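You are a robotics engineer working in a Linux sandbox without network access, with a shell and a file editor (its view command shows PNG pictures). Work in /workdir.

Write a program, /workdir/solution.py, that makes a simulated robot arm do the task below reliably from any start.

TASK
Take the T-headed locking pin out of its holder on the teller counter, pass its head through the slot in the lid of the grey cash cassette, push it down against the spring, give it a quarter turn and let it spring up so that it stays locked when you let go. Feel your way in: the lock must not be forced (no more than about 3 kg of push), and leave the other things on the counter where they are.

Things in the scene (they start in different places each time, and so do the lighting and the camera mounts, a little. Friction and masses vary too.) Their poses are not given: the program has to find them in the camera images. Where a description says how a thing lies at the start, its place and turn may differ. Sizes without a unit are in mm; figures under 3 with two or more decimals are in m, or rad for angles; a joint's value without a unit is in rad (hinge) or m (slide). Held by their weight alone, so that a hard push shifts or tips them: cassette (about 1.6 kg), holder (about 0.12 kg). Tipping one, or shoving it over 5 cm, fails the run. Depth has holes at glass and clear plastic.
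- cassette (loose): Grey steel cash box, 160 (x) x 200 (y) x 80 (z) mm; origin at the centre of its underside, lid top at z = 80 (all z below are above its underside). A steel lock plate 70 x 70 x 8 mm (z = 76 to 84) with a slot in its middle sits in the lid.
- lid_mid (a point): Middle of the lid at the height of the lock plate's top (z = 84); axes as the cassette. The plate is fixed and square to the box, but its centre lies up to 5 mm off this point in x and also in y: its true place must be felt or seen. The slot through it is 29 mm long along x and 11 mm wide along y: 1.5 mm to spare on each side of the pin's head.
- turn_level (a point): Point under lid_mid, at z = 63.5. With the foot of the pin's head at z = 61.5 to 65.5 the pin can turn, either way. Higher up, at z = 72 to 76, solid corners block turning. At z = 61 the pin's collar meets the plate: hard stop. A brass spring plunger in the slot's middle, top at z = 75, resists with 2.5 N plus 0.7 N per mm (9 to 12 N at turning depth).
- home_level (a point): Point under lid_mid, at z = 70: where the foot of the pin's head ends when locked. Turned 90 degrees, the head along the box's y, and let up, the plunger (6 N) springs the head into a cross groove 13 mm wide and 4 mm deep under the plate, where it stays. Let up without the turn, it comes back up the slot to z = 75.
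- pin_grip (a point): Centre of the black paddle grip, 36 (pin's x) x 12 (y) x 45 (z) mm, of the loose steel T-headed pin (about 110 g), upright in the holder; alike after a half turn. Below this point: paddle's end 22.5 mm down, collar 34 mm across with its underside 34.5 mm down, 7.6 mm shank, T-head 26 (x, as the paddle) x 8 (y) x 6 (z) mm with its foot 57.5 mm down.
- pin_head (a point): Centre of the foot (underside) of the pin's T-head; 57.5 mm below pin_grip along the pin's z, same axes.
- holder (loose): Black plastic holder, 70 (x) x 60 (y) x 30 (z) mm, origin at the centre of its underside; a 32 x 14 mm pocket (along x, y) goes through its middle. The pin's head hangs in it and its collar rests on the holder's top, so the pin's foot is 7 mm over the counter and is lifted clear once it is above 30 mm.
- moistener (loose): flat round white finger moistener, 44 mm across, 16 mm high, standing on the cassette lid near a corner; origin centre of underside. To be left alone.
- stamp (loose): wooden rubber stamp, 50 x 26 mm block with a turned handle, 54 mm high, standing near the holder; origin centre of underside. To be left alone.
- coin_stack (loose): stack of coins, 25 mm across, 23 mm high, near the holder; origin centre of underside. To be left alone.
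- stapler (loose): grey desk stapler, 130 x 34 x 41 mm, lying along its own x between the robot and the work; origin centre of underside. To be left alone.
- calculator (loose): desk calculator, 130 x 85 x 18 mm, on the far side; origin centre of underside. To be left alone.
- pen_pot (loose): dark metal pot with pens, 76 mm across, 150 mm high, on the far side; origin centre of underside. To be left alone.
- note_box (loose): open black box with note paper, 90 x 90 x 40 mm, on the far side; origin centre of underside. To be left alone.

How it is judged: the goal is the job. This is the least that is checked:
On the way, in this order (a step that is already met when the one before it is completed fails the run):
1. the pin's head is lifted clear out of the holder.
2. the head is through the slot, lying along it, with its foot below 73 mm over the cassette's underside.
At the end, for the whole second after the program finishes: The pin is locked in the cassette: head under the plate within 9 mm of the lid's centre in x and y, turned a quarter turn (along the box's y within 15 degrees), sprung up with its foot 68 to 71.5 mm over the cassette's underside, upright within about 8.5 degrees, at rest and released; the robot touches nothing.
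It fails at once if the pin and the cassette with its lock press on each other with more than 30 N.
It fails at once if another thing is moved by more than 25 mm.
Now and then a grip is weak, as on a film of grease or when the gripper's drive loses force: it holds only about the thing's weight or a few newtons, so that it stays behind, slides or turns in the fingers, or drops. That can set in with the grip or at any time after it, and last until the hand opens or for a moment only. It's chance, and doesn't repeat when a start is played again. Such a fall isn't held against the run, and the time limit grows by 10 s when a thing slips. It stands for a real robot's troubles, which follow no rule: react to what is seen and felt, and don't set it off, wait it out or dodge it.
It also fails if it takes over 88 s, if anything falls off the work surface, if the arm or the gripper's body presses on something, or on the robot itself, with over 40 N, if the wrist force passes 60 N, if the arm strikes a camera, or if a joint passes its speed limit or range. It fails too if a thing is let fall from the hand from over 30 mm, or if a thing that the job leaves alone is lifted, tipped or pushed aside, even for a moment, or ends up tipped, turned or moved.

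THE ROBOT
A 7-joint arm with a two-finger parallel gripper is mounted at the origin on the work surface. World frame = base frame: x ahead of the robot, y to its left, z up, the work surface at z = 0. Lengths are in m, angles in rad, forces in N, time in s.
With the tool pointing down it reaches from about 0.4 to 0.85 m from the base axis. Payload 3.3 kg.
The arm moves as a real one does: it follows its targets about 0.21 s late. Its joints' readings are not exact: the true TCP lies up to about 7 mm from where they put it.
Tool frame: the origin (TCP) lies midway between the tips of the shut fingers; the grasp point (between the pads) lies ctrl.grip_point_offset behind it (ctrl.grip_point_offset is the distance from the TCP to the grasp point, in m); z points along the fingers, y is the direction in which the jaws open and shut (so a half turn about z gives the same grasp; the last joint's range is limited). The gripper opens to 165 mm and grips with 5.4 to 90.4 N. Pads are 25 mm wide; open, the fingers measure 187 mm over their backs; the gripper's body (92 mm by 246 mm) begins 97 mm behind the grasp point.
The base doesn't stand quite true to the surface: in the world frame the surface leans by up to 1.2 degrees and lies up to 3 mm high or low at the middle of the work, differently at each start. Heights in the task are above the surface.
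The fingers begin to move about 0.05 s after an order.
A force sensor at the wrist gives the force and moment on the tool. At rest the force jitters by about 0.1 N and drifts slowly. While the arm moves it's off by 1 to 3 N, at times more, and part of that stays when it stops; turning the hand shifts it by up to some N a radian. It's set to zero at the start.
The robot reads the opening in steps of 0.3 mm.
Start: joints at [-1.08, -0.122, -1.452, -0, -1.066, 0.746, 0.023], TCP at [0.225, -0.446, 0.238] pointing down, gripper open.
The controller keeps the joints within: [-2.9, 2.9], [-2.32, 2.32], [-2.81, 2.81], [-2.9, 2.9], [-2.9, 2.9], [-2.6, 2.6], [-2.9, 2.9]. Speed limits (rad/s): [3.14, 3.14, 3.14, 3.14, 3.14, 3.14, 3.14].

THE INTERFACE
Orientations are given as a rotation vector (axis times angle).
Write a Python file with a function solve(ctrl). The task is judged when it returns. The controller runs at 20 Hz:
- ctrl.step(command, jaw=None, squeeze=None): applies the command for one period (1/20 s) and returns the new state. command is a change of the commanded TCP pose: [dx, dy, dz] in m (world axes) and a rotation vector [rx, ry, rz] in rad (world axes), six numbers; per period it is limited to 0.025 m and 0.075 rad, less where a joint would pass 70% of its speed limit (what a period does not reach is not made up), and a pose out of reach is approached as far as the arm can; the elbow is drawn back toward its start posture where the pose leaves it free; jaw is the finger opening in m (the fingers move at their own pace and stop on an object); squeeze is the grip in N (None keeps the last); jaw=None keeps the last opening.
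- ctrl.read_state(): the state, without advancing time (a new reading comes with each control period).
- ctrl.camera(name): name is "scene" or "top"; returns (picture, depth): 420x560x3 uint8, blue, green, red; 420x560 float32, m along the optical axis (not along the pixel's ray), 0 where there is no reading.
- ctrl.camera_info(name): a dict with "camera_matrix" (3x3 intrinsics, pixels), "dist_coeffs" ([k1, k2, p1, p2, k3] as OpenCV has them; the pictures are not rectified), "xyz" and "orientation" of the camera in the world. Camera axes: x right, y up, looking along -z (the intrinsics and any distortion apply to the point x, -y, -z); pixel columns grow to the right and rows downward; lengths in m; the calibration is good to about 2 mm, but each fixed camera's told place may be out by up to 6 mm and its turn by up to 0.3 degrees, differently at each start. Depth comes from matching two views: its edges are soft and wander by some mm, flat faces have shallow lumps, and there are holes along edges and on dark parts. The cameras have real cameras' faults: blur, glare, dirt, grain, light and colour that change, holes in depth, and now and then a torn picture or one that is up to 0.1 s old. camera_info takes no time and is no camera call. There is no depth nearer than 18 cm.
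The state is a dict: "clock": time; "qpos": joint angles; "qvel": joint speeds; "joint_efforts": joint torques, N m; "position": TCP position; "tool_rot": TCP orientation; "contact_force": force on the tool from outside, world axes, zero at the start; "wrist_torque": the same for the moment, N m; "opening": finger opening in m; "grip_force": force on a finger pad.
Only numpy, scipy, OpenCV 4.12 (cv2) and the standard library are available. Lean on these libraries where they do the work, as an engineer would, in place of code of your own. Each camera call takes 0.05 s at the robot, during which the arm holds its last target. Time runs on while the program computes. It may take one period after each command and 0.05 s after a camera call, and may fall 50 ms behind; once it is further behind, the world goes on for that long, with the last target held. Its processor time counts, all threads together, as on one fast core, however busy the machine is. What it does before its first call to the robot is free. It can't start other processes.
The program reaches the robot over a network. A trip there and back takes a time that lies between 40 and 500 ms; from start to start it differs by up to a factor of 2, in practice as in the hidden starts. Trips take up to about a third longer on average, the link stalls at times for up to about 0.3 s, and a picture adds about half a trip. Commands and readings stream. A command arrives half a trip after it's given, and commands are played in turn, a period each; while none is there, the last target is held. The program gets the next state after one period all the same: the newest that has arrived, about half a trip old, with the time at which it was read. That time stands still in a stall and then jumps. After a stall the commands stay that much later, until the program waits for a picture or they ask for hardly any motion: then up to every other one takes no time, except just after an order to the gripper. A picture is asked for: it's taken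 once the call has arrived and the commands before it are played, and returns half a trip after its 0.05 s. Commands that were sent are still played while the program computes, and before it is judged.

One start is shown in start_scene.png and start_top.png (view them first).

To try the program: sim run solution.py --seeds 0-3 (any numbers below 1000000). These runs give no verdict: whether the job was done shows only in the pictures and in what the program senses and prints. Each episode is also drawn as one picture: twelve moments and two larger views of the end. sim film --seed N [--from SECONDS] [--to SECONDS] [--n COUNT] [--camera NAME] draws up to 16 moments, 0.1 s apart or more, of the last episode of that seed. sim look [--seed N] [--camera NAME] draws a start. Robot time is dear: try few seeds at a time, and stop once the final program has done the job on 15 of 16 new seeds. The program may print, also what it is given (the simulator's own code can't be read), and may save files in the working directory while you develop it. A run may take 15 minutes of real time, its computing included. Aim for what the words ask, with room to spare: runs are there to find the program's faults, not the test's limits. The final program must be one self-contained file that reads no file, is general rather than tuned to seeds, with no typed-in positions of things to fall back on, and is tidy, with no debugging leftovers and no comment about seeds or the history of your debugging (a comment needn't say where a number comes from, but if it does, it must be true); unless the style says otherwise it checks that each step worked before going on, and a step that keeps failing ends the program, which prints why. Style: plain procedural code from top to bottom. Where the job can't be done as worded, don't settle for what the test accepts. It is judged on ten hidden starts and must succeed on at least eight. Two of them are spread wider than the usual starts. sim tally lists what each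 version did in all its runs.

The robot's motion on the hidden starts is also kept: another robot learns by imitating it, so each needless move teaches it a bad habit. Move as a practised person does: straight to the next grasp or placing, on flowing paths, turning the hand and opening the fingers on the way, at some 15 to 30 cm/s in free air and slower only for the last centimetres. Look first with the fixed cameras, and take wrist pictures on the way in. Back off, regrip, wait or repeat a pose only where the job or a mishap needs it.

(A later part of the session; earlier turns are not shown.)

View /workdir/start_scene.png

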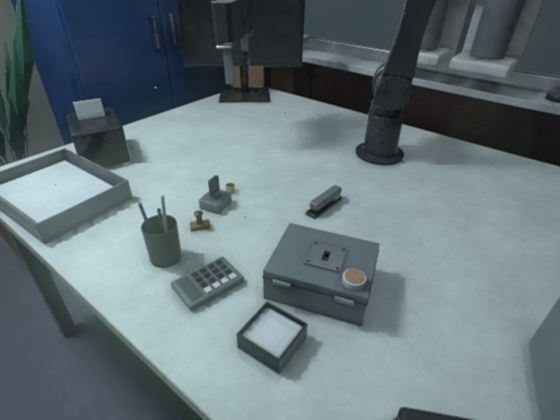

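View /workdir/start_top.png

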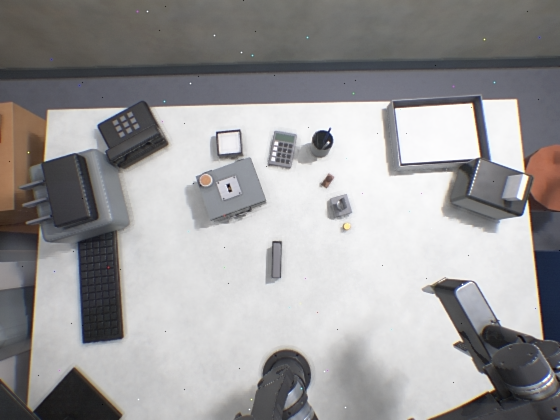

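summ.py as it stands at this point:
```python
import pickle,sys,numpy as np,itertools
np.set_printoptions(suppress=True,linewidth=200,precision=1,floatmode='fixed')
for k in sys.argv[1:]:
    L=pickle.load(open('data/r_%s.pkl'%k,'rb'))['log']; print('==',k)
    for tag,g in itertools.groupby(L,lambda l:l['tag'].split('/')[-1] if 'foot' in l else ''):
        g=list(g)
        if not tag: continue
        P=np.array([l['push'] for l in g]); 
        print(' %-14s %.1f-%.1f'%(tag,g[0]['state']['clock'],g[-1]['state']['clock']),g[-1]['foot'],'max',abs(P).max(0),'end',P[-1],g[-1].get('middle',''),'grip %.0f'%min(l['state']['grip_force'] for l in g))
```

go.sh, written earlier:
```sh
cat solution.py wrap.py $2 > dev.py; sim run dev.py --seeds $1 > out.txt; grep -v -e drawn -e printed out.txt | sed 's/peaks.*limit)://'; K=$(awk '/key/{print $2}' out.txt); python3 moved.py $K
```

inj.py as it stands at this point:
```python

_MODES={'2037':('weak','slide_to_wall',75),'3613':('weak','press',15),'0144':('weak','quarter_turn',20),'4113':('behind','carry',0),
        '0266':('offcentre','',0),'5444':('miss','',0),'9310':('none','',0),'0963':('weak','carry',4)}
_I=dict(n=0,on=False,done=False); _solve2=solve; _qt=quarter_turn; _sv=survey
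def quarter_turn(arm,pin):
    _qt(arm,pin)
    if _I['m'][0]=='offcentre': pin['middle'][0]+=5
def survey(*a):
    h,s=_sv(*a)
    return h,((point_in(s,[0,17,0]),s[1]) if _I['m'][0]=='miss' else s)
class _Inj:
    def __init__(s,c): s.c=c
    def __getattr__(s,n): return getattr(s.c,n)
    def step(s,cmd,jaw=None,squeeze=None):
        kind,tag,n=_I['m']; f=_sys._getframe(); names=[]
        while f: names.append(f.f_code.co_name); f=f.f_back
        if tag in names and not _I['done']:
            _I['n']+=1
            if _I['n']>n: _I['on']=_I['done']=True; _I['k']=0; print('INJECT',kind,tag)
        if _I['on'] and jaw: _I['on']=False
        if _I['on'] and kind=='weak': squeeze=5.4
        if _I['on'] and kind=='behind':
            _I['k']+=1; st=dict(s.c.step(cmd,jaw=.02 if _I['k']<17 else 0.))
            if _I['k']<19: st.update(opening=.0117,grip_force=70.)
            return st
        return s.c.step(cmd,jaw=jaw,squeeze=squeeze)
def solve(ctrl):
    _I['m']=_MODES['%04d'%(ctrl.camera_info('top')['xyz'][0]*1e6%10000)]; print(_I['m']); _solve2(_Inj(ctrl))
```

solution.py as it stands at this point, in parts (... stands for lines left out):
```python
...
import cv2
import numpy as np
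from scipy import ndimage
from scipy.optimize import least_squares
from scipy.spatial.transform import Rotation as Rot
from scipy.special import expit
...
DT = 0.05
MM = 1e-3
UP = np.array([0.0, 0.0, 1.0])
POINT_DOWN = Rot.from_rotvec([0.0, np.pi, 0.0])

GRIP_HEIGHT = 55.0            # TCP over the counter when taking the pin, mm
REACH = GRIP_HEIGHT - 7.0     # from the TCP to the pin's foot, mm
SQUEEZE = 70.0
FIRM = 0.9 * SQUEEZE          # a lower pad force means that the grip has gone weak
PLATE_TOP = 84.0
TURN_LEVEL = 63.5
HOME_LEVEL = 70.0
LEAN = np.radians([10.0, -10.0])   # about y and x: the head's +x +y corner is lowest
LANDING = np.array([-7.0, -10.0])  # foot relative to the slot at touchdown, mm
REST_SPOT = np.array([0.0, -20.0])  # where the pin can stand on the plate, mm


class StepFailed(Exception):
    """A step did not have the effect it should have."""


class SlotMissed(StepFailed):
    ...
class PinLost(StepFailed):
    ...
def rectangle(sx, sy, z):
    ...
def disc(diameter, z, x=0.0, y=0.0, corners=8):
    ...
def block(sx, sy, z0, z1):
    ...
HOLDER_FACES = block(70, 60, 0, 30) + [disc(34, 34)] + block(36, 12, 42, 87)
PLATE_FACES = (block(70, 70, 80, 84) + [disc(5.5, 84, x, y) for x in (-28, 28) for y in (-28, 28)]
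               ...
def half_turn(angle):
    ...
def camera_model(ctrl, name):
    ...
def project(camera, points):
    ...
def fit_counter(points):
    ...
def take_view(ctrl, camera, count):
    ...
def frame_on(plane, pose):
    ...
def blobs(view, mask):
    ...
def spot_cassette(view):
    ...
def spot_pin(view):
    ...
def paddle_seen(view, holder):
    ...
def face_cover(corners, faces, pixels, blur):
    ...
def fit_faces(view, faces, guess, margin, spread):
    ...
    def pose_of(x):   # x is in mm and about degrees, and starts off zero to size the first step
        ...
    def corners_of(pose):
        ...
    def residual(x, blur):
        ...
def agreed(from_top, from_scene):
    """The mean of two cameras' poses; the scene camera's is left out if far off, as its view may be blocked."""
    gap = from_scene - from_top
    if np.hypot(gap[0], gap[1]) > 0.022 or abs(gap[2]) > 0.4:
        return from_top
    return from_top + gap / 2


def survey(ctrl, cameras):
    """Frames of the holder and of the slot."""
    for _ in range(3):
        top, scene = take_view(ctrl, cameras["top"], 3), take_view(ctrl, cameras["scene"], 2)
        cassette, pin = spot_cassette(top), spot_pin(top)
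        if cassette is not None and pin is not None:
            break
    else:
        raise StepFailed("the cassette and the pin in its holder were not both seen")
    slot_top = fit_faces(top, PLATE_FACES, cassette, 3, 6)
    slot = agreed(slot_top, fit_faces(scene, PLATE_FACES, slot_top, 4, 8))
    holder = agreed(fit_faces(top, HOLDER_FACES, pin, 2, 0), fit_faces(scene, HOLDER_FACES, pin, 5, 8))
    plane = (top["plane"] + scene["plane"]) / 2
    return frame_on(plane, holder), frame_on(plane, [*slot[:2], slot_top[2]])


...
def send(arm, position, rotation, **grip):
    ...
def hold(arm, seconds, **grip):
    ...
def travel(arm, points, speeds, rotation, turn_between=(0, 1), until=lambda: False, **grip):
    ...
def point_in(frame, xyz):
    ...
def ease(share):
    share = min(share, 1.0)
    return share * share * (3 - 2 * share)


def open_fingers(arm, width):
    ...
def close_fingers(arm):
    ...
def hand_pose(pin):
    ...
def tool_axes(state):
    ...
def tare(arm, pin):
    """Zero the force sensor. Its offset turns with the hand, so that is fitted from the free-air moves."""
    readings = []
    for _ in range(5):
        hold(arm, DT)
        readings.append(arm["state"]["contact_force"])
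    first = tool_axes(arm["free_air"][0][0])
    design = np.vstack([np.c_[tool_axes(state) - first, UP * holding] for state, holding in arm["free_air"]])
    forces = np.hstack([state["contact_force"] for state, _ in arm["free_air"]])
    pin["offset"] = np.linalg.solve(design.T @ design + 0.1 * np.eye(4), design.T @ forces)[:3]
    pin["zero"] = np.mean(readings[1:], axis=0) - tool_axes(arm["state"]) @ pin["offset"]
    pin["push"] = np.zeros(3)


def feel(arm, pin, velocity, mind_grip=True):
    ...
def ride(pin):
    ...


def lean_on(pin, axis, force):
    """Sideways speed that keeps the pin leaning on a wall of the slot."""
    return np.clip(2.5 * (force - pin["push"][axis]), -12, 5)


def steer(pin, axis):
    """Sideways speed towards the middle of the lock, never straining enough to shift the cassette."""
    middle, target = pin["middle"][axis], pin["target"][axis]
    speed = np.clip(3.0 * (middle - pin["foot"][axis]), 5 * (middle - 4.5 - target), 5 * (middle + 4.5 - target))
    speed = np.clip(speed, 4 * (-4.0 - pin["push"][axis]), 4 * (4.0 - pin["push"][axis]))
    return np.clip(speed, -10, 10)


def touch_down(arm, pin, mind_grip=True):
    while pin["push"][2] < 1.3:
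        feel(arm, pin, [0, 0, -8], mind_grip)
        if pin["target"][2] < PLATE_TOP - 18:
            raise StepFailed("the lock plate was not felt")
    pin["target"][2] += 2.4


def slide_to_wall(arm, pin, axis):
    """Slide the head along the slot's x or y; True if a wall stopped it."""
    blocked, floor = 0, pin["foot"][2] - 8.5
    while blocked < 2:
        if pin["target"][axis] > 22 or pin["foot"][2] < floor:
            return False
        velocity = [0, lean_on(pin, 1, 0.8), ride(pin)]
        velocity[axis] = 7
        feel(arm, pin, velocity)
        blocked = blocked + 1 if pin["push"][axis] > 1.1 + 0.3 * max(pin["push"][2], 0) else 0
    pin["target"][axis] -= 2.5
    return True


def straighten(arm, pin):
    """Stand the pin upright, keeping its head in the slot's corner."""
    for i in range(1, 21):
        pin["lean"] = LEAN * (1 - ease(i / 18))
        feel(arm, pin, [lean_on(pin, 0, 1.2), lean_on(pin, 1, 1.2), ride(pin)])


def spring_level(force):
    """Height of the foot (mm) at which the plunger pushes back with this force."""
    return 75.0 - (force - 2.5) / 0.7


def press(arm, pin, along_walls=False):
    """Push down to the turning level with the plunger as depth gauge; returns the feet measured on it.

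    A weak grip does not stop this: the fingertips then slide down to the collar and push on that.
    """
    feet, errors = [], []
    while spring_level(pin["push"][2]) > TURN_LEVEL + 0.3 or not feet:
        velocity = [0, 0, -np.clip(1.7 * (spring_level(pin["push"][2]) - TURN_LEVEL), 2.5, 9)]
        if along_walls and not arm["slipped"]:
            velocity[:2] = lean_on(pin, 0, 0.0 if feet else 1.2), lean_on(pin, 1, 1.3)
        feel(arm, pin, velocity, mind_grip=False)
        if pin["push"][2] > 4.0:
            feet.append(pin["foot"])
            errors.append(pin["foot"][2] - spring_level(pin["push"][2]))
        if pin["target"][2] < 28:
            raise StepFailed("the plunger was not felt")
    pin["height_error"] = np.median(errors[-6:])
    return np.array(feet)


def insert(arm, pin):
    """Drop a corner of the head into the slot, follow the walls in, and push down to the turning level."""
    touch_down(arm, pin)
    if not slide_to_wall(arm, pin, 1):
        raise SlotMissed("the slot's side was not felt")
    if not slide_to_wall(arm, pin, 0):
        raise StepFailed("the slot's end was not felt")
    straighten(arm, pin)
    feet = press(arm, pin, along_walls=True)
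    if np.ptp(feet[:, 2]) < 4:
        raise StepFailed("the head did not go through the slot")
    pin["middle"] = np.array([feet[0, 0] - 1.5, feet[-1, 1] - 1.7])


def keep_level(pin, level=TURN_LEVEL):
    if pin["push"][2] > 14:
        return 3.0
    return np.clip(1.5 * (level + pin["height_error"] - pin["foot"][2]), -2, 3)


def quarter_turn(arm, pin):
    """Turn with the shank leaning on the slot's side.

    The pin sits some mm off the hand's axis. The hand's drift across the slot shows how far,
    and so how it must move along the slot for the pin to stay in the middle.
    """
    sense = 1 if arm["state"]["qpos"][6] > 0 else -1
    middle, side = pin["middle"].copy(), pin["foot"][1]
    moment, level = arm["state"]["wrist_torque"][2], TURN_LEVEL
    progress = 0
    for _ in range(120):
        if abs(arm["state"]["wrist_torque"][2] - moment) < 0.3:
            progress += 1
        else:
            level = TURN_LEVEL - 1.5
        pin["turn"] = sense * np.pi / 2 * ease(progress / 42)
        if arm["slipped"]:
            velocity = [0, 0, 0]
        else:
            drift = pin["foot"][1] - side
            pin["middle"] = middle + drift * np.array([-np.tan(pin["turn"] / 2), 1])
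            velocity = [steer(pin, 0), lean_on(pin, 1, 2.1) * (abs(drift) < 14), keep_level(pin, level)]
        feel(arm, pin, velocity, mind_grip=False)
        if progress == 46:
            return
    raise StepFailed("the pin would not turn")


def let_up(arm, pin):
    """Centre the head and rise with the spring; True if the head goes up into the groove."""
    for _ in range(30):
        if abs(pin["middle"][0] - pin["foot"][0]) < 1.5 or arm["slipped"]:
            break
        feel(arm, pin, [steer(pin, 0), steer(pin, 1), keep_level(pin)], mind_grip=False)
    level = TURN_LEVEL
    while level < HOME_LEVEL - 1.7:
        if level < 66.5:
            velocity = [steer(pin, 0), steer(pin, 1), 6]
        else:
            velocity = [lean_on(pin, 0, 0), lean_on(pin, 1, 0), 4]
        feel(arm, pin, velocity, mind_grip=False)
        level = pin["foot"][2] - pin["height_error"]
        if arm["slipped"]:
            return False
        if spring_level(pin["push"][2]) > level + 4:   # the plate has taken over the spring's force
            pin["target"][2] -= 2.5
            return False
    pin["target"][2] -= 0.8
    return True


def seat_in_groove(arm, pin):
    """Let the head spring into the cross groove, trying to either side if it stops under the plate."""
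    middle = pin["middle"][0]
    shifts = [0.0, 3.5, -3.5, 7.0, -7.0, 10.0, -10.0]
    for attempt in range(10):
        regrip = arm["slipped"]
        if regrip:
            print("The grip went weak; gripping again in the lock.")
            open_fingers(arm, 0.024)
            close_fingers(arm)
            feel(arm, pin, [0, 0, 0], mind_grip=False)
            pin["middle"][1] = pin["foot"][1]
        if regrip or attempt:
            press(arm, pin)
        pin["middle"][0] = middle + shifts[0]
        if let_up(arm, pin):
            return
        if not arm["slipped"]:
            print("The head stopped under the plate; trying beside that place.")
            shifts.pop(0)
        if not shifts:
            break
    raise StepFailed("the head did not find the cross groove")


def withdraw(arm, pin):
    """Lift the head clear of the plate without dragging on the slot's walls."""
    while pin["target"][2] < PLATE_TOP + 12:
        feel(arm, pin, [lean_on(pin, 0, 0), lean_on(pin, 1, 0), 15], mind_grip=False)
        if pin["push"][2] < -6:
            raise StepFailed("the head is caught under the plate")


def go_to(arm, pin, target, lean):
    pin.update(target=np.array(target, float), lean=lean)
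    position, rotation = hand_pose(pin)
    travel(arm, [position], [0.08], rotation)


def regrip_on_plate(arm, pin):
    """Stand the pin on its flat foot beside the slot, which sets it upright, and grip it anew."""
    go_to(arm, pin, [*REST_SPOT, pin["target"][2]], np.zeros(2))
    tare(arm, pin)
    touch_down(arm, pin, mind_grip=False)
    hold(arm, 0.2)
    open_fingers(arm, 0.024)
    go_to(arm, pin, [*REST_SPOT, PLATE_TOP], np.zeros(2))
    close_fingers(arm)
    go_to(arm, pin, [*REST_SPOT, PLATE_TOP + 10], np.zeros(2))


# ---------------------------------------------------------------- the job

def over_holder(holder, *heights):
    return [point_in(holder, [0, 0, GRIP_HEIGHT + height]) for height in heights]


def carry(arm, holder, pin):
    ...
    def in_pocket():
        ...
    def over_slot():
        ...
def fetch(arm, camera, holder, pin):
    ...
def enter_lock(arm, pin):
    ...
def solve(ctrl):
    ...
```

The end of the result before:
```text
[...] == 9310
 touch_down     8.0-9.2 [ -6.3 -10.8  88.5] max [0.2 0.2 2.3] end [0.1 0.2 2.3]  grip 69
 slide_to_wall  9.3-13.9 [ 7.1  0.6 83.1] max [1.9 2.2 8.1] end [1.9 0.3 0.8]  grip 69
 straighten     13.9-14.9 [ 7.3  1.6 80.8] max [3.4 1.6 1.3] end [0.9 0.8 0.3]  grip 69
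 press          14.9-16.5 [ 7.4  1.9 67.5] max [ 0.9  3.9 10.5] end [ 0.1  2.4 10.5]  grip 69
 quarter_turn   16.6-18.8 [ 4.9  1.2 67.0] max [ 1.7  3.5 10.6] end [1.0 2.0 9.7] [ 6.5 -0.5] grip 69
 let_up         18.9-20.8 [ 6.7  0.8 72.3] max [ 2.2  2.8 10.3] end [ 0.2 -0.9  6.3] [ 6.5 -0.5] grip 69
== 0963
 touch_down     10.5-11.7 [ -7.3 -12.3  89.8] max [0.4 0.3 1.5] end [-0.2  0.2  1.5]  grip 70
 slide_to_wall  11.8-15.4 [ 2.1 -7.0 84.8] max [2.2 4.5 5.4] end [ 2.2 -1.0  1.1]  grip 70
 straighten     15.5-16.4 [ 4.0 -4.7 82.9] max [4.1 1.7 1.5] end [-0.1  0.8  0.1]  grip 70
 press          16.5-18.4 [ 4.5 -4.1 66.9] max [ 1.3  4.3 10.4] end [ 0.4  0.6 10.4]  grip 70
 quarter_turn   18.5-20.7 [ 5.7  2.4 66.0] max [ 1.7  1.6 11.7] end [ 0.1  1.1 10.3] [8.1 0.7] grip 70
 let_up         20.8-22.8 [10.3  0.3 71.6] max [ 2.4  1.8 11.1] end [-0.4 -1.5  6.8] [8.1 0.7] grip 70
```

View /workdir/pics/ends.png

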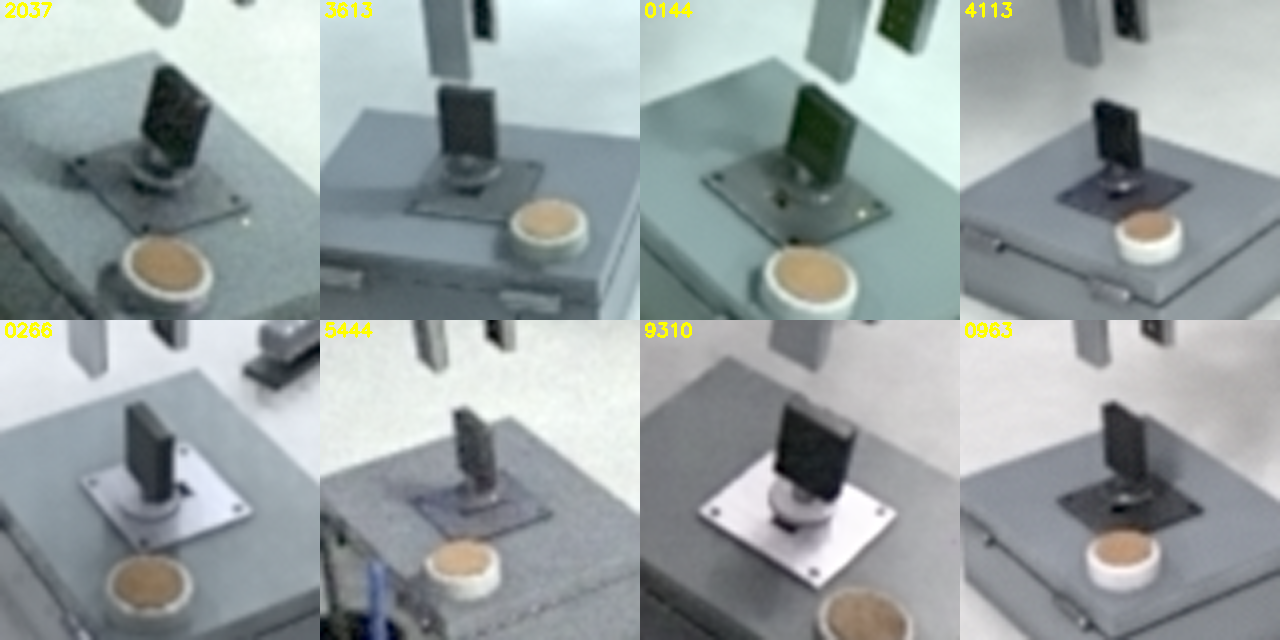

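```bash
cd /workdir; python3 - <<'E'
s=open('solution.py').read()
def rep(a,b):
    global s
    assert s.count(a)==1,a
    s=s.replace(a,b)
def between(a,b,new):
    global s
    i=s.index(a); j=s.index(b,i); s=s[:i]+new+s[j:]
between('def feel','def ride','''def sense(arm, pin):
    """Update the measured foot, and the push of the pin along +x, +y and downwards."""
    state, (origin, axes) = arm["state"], pin["slot"]
    tool = tool_axes(state)
    pin["foot"] = axes.inv().apply(state["position"] + tool[:, 2] * REACH * MM - origin) / MM
    pin["push"] = axes.inv().apply(state["contact_force"] - pin["zero"] - tool @ pin["offset"]) * [-1, -1, 1]


def feel(arm, pin, velocity):
    """Move the foot for one period (mm/s), standing still while the link stalls."""
    if arm["fresh"]:
        pin["target"] = pin["target"] + np.array(velocity) * DT
    foot, clock = pin["foot"], arm["state"]["clock"]
    send(arm, *hand_pose(pin))
    sense(arm, pin)
    pin["speed"] = (pin["foot"] - foot) / max(arm["state"]["clock"] - clock, DT)
    if velocity[2] <= 0 and np.linalg.norm(pin["push"]) > 20:
        raise StepFailed("the lock resists too much")


''')
rep('''    pin["push"] = np.zeros(3)
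''','''    sense(arm, pin)
''')
between('def steer','def withdraw','''def steer(pin, axis):
    """Sideways speed towards the middle of the lock, never straining enough to shift the cassette."""
    middle, target = pin["middle"][axis], pin["target"][axis]
    speed = 3.0 * (middle - pin["foot"][axis] - LAG * pin["speed"][axis])
    speed = np.clip(speed, 5 * (middle - 4.5 - target), 5 * (middle + 4.5 - target))
    speed = np.clip(speed, 4 * (-4.0 - pin["push"][axis]), 4 * (4.0 - pin["push"][axis]))
    return np.clip(speed, -10, 10)


def touch_down(arm, pin):
    """Lower the pin until it bears on something, then take back what is still under way."""
    floor = pin["target"][2] - 55
    while pin["push"][2] < 1.3:
        feel(arm, pin, [0, 0, -8])
        if pin["target"][2] < floor:
            raise StepFailed("nothing was felt under the pin")
    pin["target"][2] += 8 * LAG
    feel(arm, pin, [0, 0, 0])


def slide_to_wall(arm, pin, axis):
    """Slide the head along the slot's x or y; True if a wall stopped it."""
    blocked, floor = 0, pin["foot"][2] - 8.5
    while blocked < 2:
        if arm["slipped"]:
            raise StepFailed("the grip went weak")
        if pin["target"][axis] > 22 or pin["foot"][2] < floor:
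            return False
        velocity = [0, lean_on(pin, 1, 0.8), ride(pin)]
        velocity[axis] = 7
        feel(arm, pin, velocity)
        blocked = blocked + 1 if pin["push"][axis] > 1.1 + 0.3 * max(pin["push"][2], 0) else 0
    pin["target"][axis] -= 2.5
    return True


def straighten(arm, pin):
    """Stand the pin upright, keeping its head in the slot's corner."""
    lean = pin["lean"]
    for i in range(1, 21):
        pin["lean"] = lean * (1 - ease(i / 18))
        force = 0.0 if arm["slipped"] else 1.2
        feel(arm, pin, [lean_on(pin, 0, force), lean_on(pin, 1, force), ride(pin)])


def spring_level(force):
    """Height of the foot (mm) at which the plunger pushes back with this force."""
    return 75.0 - (force - 2.5) / 0.7


def press(arm, pin, along_walls):
    """Push down to the turning level, with the plunger's force as depth gauge.

    Returns the places of the foot on the plunger, or None if the grip goes weak.
    """
    feet, errors = [], []
    while spring_level(pin["push"][2]) > TURN_LEVEL + 0.3 or not feet:
        if arm["slipped"]:
            return None
        if along_walls:
            sideways = lean_on(pin, 0, 0.0 if feet else 1.2), lean_on(pin, 1, 1.3)
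        else:
            sideways = steer(pin, 0), steer(pin, 1)
        feel(arm, pin, [*sideways, -np.clip(1.7 * (spring_level(pin["push"][2]) - TURN_LEVEL), 2.5, 9)])
        if pin["push"][2] > 4.0:
            feet.append(pin["foot"])
            errors.append(pin["foot"][2] - spring_level(pin["push"][2]))
        if pin["target"][2] < 30:
            raise StepFailed("the plunger was not felt")
    pin["height_error"] = np.median(errors[-5:])
    return np.array(feet)


def regrip_in_lock(arm, pin):
    """Take the spring's load off the fingers and grip anew while the lock holds the pin."""
    print("The grip went weak; gripping again in the lock.")
    for _ in range(60):
        if pin["push"][2] < 3.5:
            break
        feel(arm, pin, [lean_on(pin, 0, 0), lean_on(pin, 1, 0), 6])
    open_fingers(arm, 0.024)
    close_fingers(arm)
    sense(arm, pin)


def insert(arm, pin):
    """Drop a corner of the head into the slot, follow the walls in, and push down to the turning level."""
    touch_down(arm, pin)
    if not slide_to_wall(arm, pin, 1):
        raise SlotMissed("the slot's side was not felt")
    if not slide_to_wall(arm, pin, 0):
        raise StepFailed("the slot's end was not felt")
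    for _ in range(3):
        straighten(arm, pin)
        feet = press(arm, pin, along_walls=True)
        if feet is not None:
            break
        if pin["push"][2] < 1.3:
            touch_down(arm, pin)
        regrip_in_lock(arm, pin)
    if feet is None or np.ptp(feet[:, 2]) < 4:
        raise StepFailed("the head did not go through the slot")
    pin["middle"] = np.array([feet[0, 0] - 1.5, feet[-1, 1] - 1.7])


def keep_level(pin, level=TURN_LEVEL):
    if pin["push"][2] > 14:
        return 3.0
    return np.clip(1.5 * (level + pin["height_error"] - pin["foot"][2]), -2, 3)


def quarter_turn(arm, pin):
    """Turn with the shank leaning on the slot's side.

    The pin sits some mm off the hand's axis. The hand's drift across the slot shows how far,
    and so how it must move along the slot for the pin to stay in the middle.
    """
    way = 1 if arm["state"]["qpos"][6] > 0 else -1
    middle, side = pin["middle"].copy(), pin["foot"][1]
    moment, level = arm["state"]["wrist_torque"][2], TURN_LEVEL
    progress, off_axis = 0, 0.0
    for _ in range(120):
        if abs(arm["state"]["wrist_torque"][2] - moment) < 0.3:
            progress += 1
        else:
            level = TURN_LEVEL - 1.5
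        angle = np.pi / 2 * ease(progress / 42)
        pin["turn"] = way * angle
        if arm["slipped"]:
            across = steer(pin, 1)
        else:
            turned = np.pi / 2 * ease((progress - LAG / DT) / 42)
            off_axis = np.clip(way * (side - pin["foot"][1]) / max(np.sin(turned), 0.4), -14, 14)
            across = lean_on(pin, 1, 2.1)
        pin["middle"] = middle + off_axis * np.array([1 - np.cos(angle), -way * np.sin(angle)])
        feel(arm, pin, [steer(pin, 0), across, keep_level(pin, level)])
        if progress == 46:
            return
    raise StepFailed("the pin would not turn")


def let_up(arm, pin):
    """Centre the head and rise with the spring; True if the spring carries it up into the groove."""
    for _ in range(30):
        if abs(pin["middle"][0] - pin["foot"][0]) < 1.3 or arm["slipped"]:
            break
        feel(arm, pin, [steer(pin, 0), steer(pin, 1), keep_level(pin)])
    level = TURN_LEVEL
    while level < HOME_LEVEL - 1.7:
        if level < 66.5:
            feel(arm, pin, [steer(pin, 0), steer(pin, 1), 6])
        else:
            feel(arm, pin, [lean_on(pin, 0, 0), lean_on(pin, 1, 0), 4])
        level = pin["foot"][2] - pin["height_error"]
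        if arm["slipped"]:
            return False
        if spring_level(pin["push"][2]) > level + 4:   # the plate has taken over the spring's force
            pin["target"][2] -= 2.5
            return False
    pin["target"][2] -= 0.8
    return abs(spring_level(pin["push"][2]) - level) < 3


def seat_in_groove(arm, pin):
    """Let the head spring into the cross groove, trying to either side if it stops under the plate."""
    places = list(pin["middle"][0] + np.array([0.0, -3.0, 3.0]))
    for attempt in range(7):
        regrip = arm["slipped"]
        if regrip:
            regrip_in_lock(arm, pin)
            pin["middle"][1] = pin["foot"][1]
        if (regrip or attempt) and press(arm, pin, along_walls=False) is None:
            continue
        pin["middle"][0] = places[0]
        if let_up(arm, pin):
            return
        if not arm["slipped"]:
            print("The head stopped under the plate.")
            places.pop(0)
        if not places:
            break
    raise StepFailed("the head did not find the cross groove")


''')
rep(''', 15], mind_grip=False)''',', 15])')
rep('touch_down(arm, pin, mind_grip=False)','touch_down(arm, pin)')
rep('''    share = min(share, 1.0)''','''    share = np.clip(share, 0.0, 1.0)''')
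rep('''MM = 1e-3
''','''LAG = 0.3                     # from a command to the reading that shows it, s
MM = 1e-3
''')
rep('''    floor = pin["target"][2] - 55
''','')
rep('''        if pin["target"][2] < floor:
            raise StepFailed("nothing''','''        if pin["target"][2] < PLATE_TOP - 26:
            raise StepFailed("nothing''')
open('solution.py','w').write(s)
i=open('inj.py').read()
i=i.replace("'2037':('weak','slide_to_wall',75)","'2037':('weak','straighten',3)").replace("'4113':('behind','carry',0)","'4113':('weak','let_up',20)").replace("+=5","+=3.5").replace("'5444':('miss','',0)","'5444':('offcentre2','',0)").replace("def survey","    if _I['m'][0]=='offcentre2': pin['middle'][0]-=4\ndef survey").replace("('weak','press',15)","('weak','press',25)")
open('inj.py','w').write(i)
E
sh go.sh 0-5 inj.py;  python3 summ.py $(awk '/key/{print $2}' out.txt) | grep -v -e touch_down -e slide_to
```

View /workdir/pics/ends.png

```text
seed 0: ran (33.22 s, 0.3 s of it while the program computed)
   {'wrist_N': 13.88, 'joint_speed': 0.36}
    ('weak', 'straighten', 3)
    key 2037
    INJECT weak straighten
    The grip went weak; gripping again in the lock.
    The head stopped under the plate.
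    The head stopped under the plate.
    The head stopped under the plate.
    Stopped: the head did not find the cross groove.
seed 1: ran (27.27 s, 0.27 s of it while the program computed)
   {'wrist_N': 10.1, 'joint_speed': 0.35}
    ('weak', 'press', 25)
    key 3613
    INJECT weak press
    The grip went weak; gripping again in the lock.
    The pin is locked.
seed 2: ran (28.84 s, 0.26 s of it while the program computed)
   {'wrist_N': 9.67, 'joint_speed': 0.36}
    ('weak', 'quarter_turn', 20)
    key 0144
    INJECT weak quarter_turn
    The grip went weak; gripping again in the lock.
    The pin is locked.
seed 3: ran (29.84 s, 0.26 s of it while the program computed)
   {'wrist_N': 9.89, 'joint_speed': 0.36}
    ('weak', 'let_up', 20)
    key 4113
    INJECT weak let_up
    The grip went weak; gripping again in the lock.
    The pin is locked.
seed 4: ran (26.87 s, 0.24 s of it while the program computed)
   {'wrist_N': 10.67, 'joint_speed': 0.36}
    ('offcentre', '', 0)
    key 0266
    The head stopped under the plate.
    The pin is locked.
seed 5: ran (31.25 s, 0.23 s of it while the program computed)
   {'wrist_N': 10.2, 'joint_speed': 0.35}
    ('offcentre2', '', 0)
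    key 5444
    The head stopped under the plate.
    The pin is locked.
6 run
2037 cassette moved ~0.7 mm, 0.3 deg
3613 cassette moved ~3.7 mm, -0.0 deg
0144 cassette moved ~1.1 mm, -0.2 deg
4113 cassette moved ~0.1 mm, 0.0 deg
0266 cassette moved ~0.5 mm, -0.0 deg
5444 cassette moved ~2.4 mm, -0.0 deg
== 2037
 straighten     13.4-14.3 [ 1.6  3.7 79.4] max [4.0 0.9 1.4] end [0.4 0.2 0.2]  grip 5
 straighten     15.7-16.6 [ 1.6  3.9 73.9] max [1.2 0.7 3.0] end [1.1 0.5 3.0]  grip 70
 press          16.7-18.4 [ 3.4  5.9 63.8] max [ 2.4  4.3 10.4] end [ 0.4  1.2 10.4]  grip 70
 quarter_turn   18.4-20.7 [ 3.2  1.3 63.2] max [ 2.3  4.7 13.2] end [ 1.2  1.9 12.4] [ 5.1 -0.4] grip 70
 let_up         20.7-22.7 [ 5.2 -0.1 67.5] max [ 2.9  2.3 13.3] end [-0.1 -0.8  3.8] [ 5.1 -0.4] grip 70
 press          22.8-23.8 [ 4.3 -3.0 64.3] max [ 2.1  3.1 10.4] end [ 1.0  1.8 10.4] [ 5.1 -0.4] grip 70
 let_up         23.8-26.6 [ 3.2 -1.0 67.7] max [ 4.2  3.5 10.7] end [-3.8  2.4  5.1] [ 2.1 -0.4] grip 70
 press          26.7-28.4 [-0.6  0.6 63.6] max [ 4.1  2.3 10.5] end [ 1.4  0.2 10.5] [ 2.1 -0.4] grip 70
 let_up         28.5-31.4 [ 4.5 -0.7 67.5] max [ 3.0  0.8 15.1] end [ 2.0 -0.7  4.2] [ 8.1 -0.4] grip 70
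== 3613
 straighten     12.4-13.3 [  1.2 -10.1  81.9] max [4.4 2.3 2.6] end [0.2 0.6 0.4]  grip 70
 press          13.4-14.7 [ 0.2 -7.9 71.7] max [1.9 2.6 6.5] end [1.9 2.1 6.5]  grip 5
 regrip_in_lock 14.7-16.3 [-1.7 -9.1 74.5] max [0.9 1.2 7.4] end [-0.7 -0.2  3.4]  grip 5
 straighten     17.0-18.0 [ -1.6 -10.4  77.4] max [1.3 1.4 2.1] end [0.9 1.1 2.1]  grip 70
 press          18.0-19.3 [ -1.6 -10.5  66.2] max [ 2.3  2.3 10.4] end [ 0.5  1.1 10.4]  grip 70
 quarter_turn   19.4-21.6 [ 1.5 -4.1 65.7] max [ 1.6  1.5 11.2] end [ 0.9  0.7 10.5] [ 3.3 -5.8] grip 70
 let_up         21.7-24.2 [ 4.1 -4.9 70.7] max [ 2.8  2.5 11.3] end [-0.2 -1.6  6.8] [ 3.3 -5.8] grip 70
== 0144
 straighten     13.2-14.1 [ 2.5  0.1 78.3] max [4.2 1.3 0.9] end [-0.4 -0.0  0.2]  grip 70
 press          14.2-16.0 [ 2.9  0.6 65.7] max [ 2.0  4.1 10.6] end [-0.5  2.1 10.6]  grip 70
 quarter_turn   16.1-18.3 [ 3.7 -2.8 65.7] max [ 1.5  3.4 10.9] end [-0.1 -0.5  9.1] [ 4.9 -4.6] grip 5
 regrip_in_lock 18.4-20.1 [ 3.6 -2.9 70.4] max [1.2 1.3 9.3] end [-1.2 -1.3  1.6] [ 4.9 -4.6] grip 5
 press          20.8-22.6 [ 6.6 -7.9 66.7] max [ 2.9  2.5 10.5] end [-0.4  0.3 10.5] [ 4.9 -8.1] grip 70
 let_up         22.7-25.8 [ 6.6 -7.9 71.4] max [ 0.6  0.4 11.1] end [-0.5 -0.3  6.8] [ 4.9 -8.1] grip 70
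== 4113
 straighten     14.1-15.0 [-0.2 -3.9 80.5] max [3.0 2.4 0.8] end [1.8 2.4 0.1]  grip 69
 press          15.1-17.2 [ 0.4 -1.2 64.5] max [ 1.9  2.9 10.7] end [ 0.5  0.8 10.7]  grip 69
 quarter_turn   17.3-19.5 [ 1.8  4.4 64.7] max [ 1.2  2.2 11.9] end [-0.4  1.9 10.1] [4.1 2.7] grip 69
 let_up         19.6-20.6 [ 3.2  4.0 64.1] max [ 3.0  1.5 11.0] end [ 3.0 -0.8 10.7] [4.1 2.7] grip 5
 regrip_in_lock 20.7-22.3 [ 4.1  3.9 70.2] max [ 2.3  0.7 10.3] end [-0.5 -0.7  2.1] [4.1 2.7] grip 5
 press          23.1-24.6 [ 3.9 -0.7 69.8] max [ 2.1  0.5 10.5] end [ 2.0 -0.2 10.5] [ 4.1 -0.6] grip 70
 let_up         24.7-26.8 [ 3.9 -0.6 74.6] max [ 2.3  0.9 10.6] end [0.6 0.8 6.7] [ 4.1 -0.6] grip 70
== 0266
 straighten     12.7-13.6 [ 3.2  1.2 81.5] max [2.3 2.0 1.3] end [ 0.8  0.1 -0.2]  grip 70
 press          13.7-15.4 [ 3.3  1.8 66.7] max [ 1.3  3.3 10.4] end [-0.0  2.2 10.4]  grip 70
 quarter_turn   15.5-17.7 [ 7.1 -6.6 66.2] max [ 1.9  5.9 11.0] end [ 0.3  2.8 10.2] [10.1 -8.3] grip 70
 let_up         17.8-19.7 [13.4 -7.5 68.7] max [ 2.2  3.0 10.8] end [ 0.9 -0.1  5.9] [13.6 -8.3] grip 70
 press          19.7-20.7 [ 15.5 -11.3  66.1] max [ 1.6  2.4 10.5] end [-0.0  0.9 10.5] [13.6 -8.3] grip 70
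 let_up         20.8-23.9 [12.3 -9.7 70.7] max [ 2.2  2.3 10.7] end [-1.6  1.0  7.0] [10.6 -8.3] grip 70
== 5444
 straighten     14.8-15.7 [ 3.4 -3.0 79.1] max [4.6 1.6 1.3] end [ 0.3  0.3 -0.2]  grip 70
 press          15.8-17.8 [ 2.6 -2.3 63.8] max [ 1.4  3.6 10.6] end [ 0.3  1.0 10.6]  grip 70
 quarter_turn   17.9-20.1 [ 2.2  0.1 63.8] max [ 1.3  2.2 11.5] end [-0.0  2.1 10.8] [ 3.4 -1.6] grip 70
 let_up         20.2-23.1 [-0.3 -1.6 67.2] max [ 3.7  2.3 11.0] end [-3.7 -0.1  3.9] [-0.6 -1.6] grip 70
 press          23.2-25.0 [ 1.7 -5.5 64.2] max [ 4.2  2.7 10.5] end [-0.6  0.8 10.5] [-0.6 -1.6] grip 70
 let_up         25.1-28.2 [-0.7 -4.0 69.1] max [ 2.8  1.5 10.8] end [-1.3  1.1  7.1] [-3.6 -1.6] grip 70
```

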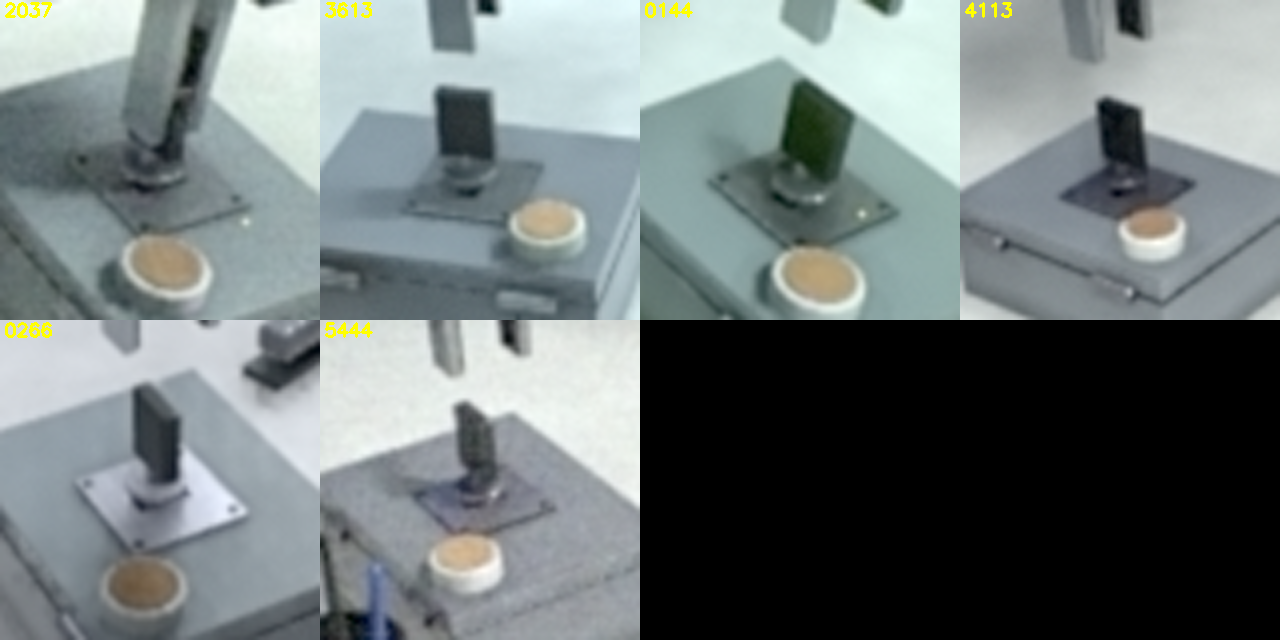

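```bash
cd /workdir; python3 - <<'E'
s=open('solution.py').read()
def rep(a,b):
    global s
    assert s.count(a)==1,a
    s=s.replace(a,b)
rep('''sideways = lean_on(pin, 0, 0.0 if feet else 1.2), lean_on(pin, 1, 1.3)''','''in_slot = spring_level(pin["push"][2]) > 72
            sideways = lean_on(pin, 0, 1.5 if in_slot else 0.0), lean_on(pin, 1, 1.3)''')
rep('''    pin["middle"] = np.array([feet[0, 0] - 1.5, feet[-1, 1] - 1.7])''','''    in_slot = feet[feet[:, 2] > feet[0, 2] - 2.5]
    pin["middle"] = np.array([in_slot[:, 0].max() - HEAD_PLAY, feet[-1, 1] - SHANK_PLAY])''')
rep('''HOME_LEVEL = 70.0
''','''HOME_LEVEL = 70.0
HEAD_PLAY = 1.5               # from the middle of the slot to a wall, mm
SHANK_PLAY = 1.7
''')
rep('''    for _ in range(30):
        if abs(pin["middle"][0]''','''    for _ in range(55):
        if abs(pin["middle"][0]''')
open('solution.py','w').write(s)
E
sh go.sh 0 inj.py; sh go.sh 100-107; python3 summ.py $(awk '/key/{print $2}' out.txt) | grep -v -e touch_down -e straigh
```

View /workdir/pics/ends.png

```text
seed 0: ran (33.77 s, 0.32 s of it while the program computed)
   {'wrist_N': 18.88, 'joint_speed': 0.36}
    ('weak', 'straighten', 3)
    key 2037
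    The grip is poor; gripping again.
    INJECT weak straighten
    The grip went weak; gripping again in the lock.
    The head stopped under the plate.
    The head stopped under the plate.
    The head stopped under the plate.
    Stopped: the head did not find the cross groove.
1 run
2037 cassette moved ~6.1 mm, 0.5 deg
seed 100: ran (23.62 s, 0.28 s of it while the program computed)
   {'wrist_N': 10.13, 'joint_speed': 0.35}
    key 4555
    The pin is locked.
seed 101: ran (23.5 s, 0.31 s of it while the program computed)
   {'wrist_N': 9.85, 'joint_speed': 0.35}
    key 6044
    The pin is locked.
seed 102: ran (24.72 s, 0.3 s of it while the program computed)
   {'wrist_N': 9.82, 'joint_speed': 0.35}
    key 3066
    The grip is poor; gripping again.
    The pin is locked.
seed 103: ran (22.32 s, 0.31 s of it while the program computed)
   {'wrist_N': 10.18, 'joint_speed': 0.36}
    key 3596
    The pin is locked.
seed 104: ran (25.03 s, 0.27 s of it while the program computed)
   {'wrist_N': 10.88, 'joint_speed': 0.35}
    key 8956
    The pin is locked.
seed 105: ran (23.47 s, 0.28 s of it while the program computed)
   {'wrist_N': 10.52, 'joint_speed': 0.35}
    key 0371
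    The pin is locked.
seed 106: ran (24.1 s, 0.25 s of it while the program computed)
   {'wrist_N': 10.25, 'joint_speed': 0.35}
    key 6560
    The pin is locked.
seed 107: ran (23.49 s, 0.24 s of it while the program computed)
   {'wrist_N': 9.7, 'joint_speed': 0.35}
    key 5901
    The pin is locked.
8 run
4555 cassette moved ~0.6 mm, 0.1 deg
6044 cassette moved ~1.0 mm, 0.1 deg
3066 cassette moved ~2.1 mm, 0.2 deg
3596 cassette moved ~1.2 mm, 0.1 deg
8956 cassette moved ~3.2 mm, 0.4 deg
0371 cassette moved ~1.2 mm, 0.1 deg
6560 cassette moved ~0.8 mm, 0.1 deg
5901 cassette moved ~0.4 mm, -0.0 deg
== 4555
 slide_to_wall  9.1-13.9 [ 4.1  3.6 83.3] max [2.3 3.2 9.6] end [ 2.3 -0.7  0.5]  grip 70
 press          15.0-16.8 [ 5.1  5.5 68.0] max [ 1.6  4.2 10.4] end [ 0.5  1.2 10.4]  grip 70
 quarter_turn   16.8-19.1 [ 5.6  2.1 68.1] max [ 1.8  4.9 11.5] end [-0.3  2.0  9.8] [6.8 0.4] grip 70
 let_up         19.1-20.6 [ 6.2  1.6 72.7] max [1.5 2.0 9.9] end [ 1.3 -1.3  6.3] [6.8 0.4] grip 70
== 6044
 slide_to_wall  9.8-12.4 [-1.6 -6.2 83.6] max [1.7 3.9 6.7] end [1.7 0.0 0.3]  grip 70
 press          13.5-15.5 [-1.5 -4.8 65.4] max [ 1.8  2.6 10.6] end [ 0.6  0.4 10.6]  grip 70
 quarter_turn   15.5-17.8 [-0.2 -0.5 65.6] max [ 1.2  2.3 11.4] end [ 1.0  1.7 10.6] [ 1.4 -2.2] grip 70
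 let_up         17.8-20.5 [ 2.2 -1.5 70.5] max [ 3.1  1.8 10.8] end [ 0.3 -1.0  6.7] [ 1.4 -2.2] grip 70
== 3066
 slide_to_wall  9.9-14.6 [ 7.6 -0.1 81.6] max [ 2.1  3.5 10.7] end [ 2.1 -0.5  0.8]  grip 70
 press          15.7-17.9 [ 8.9  2.4 64.6] max [ 2.1  3.7 10.4] end [ 0.5  1.1 10.4]  grip 70
 quarter_turn   18.0-20.2 [ 6.8  3.6 64.4] max [ 1.3  2.9 11.4] end [-0.6  2.5 10.5] [5.9 1.9] grip 70
 let_up         20.3-21.8 [ 6.4  3.2 69.4] max [ 1.4  2.4 10.5] end [-1.0 -0.4  6.8] [5.9 1.9] grip 70
== 3596
 slide_to_wall  8.7-11.0 [-2.0 -7.8 82.9] max [1.5 3.6 5.9] end [ 1.3 -0.2  0.2]  grip 70
 press          12.0-14.0 [-2.2 -6.6 65.5] max [ 1.9  2.1 10.4] end [ 1.0  0.8 10.4]  grip 70
 quarter_turn   14.0-16.3 [-0.4 -1.4 65.4] max [ 1.2  3.0 11.2] end [-0.3  2.0 10.5] [ 1.2 -3.1] grip 70
 let_up         16.3-19.3 [ 1.9 -2.6 70.4] max [ 2.2  2.1 11.0] end [-0.5 -0.9  7.0] [ 1.2 -3.1] grip 70
== 8956
 slide_to_wall  9.3-13.9 [ 5.8 -0.7 85.1] max [1.6 4.8 8.8] end [ 1.6 -3.5  0.9]  grip 70
 press          15.0-16.9 [ 7.1  4.2 68.0] max [ 0.9  4.3 10.4] end [-0.2  1.6 10.4]  grip 70
 quarter_turn   17.0-19.2 [ 8.4 -0.7 67.3] max [ 2.2  5.7 11.4] end [ 0.6  2.3 10.0] [10.6 -2.4] grip 70
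 let_up         19.3-21.9 [10.7 -1.0 72.3] max [2.6 2.8 9.9] end [ 0.5 -1.0  6.7] [10.6 -2.4] grip 70
== 0371
 slide_to_wall  9.1-13.4 [ 5.8 -5.7 82.5] max [2.2 4.2 6.8] end [ 2.2 -0.4  1.0]  grip 70
 press          14.5-16.4 [ 6.3 -1.8 65.2] max [ 1.7  4.9 10.4] end [ 0.9 -0.2 10.4]  grip 70
 quarter_turn   16.4-18.7 [ 3.0 -0.5 65.1] max [ 1.2  3.6 11.9] end [-0.2  3.3 10.9] [ 3.0 -2.2] grip 70
 let_up         18.7-20.4 [ 2.9 -0.8 70.3] max [ 0.9  3.2 10.9] end [-0.5 -0.4  6.9] [ 3.0 -2.2] grip 70
== 6560
 slide_to_wall  9.5-12.9 [-0.3 -2.0 83.1] max [1.8 1.5 6.5] end [1.8 1.3 1.4]  grip 70
 press          13.9-16.0 [ 1.0 -1.7 64.9] max [ 2.2  2.2 10.5] end [ 0.6  0.7 10.5]  grip 70
 quarter_turn   16.0-18.3 [ 1.5  3.7 64.4] max [ 1.7  1.4 11.6] end [ 0.7  1.3 11.1] [3.9 2.0] grip 70
 let_up         18.3-21.0 [ 4.9  2.0 69.8] max [ 2.8  2.2 11.3] end [-0.3 -1.7  6.9] [3.9 2.0] grip 70
== 5901
 slide_to_wall  9.3-13.9 [ 6.3  2.1 84.8] max [2.1 3.7 8.9] end [2.1 1.3 0.9]  grip 70
 press          14.9-16.7 [ 9.5  3.2 68.9] max [ 2.4  3.1 10.4] end [ 0.2  1.4 10.4]  grip 70
 quarter_turn   16.7-19.0 [ 6.2  3.7 68.3] max [ 1.9  3.1 10.9] end [-0.6  2.4 10.3] [5.7 2.0] grip 70
 let_up         19.0-20.6 [ 6.1  3.4 73.5] max [ 1.5  2.4 10.3] end [-1.0 -0.9  6.6] [5.7 2.0] grip 70
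```

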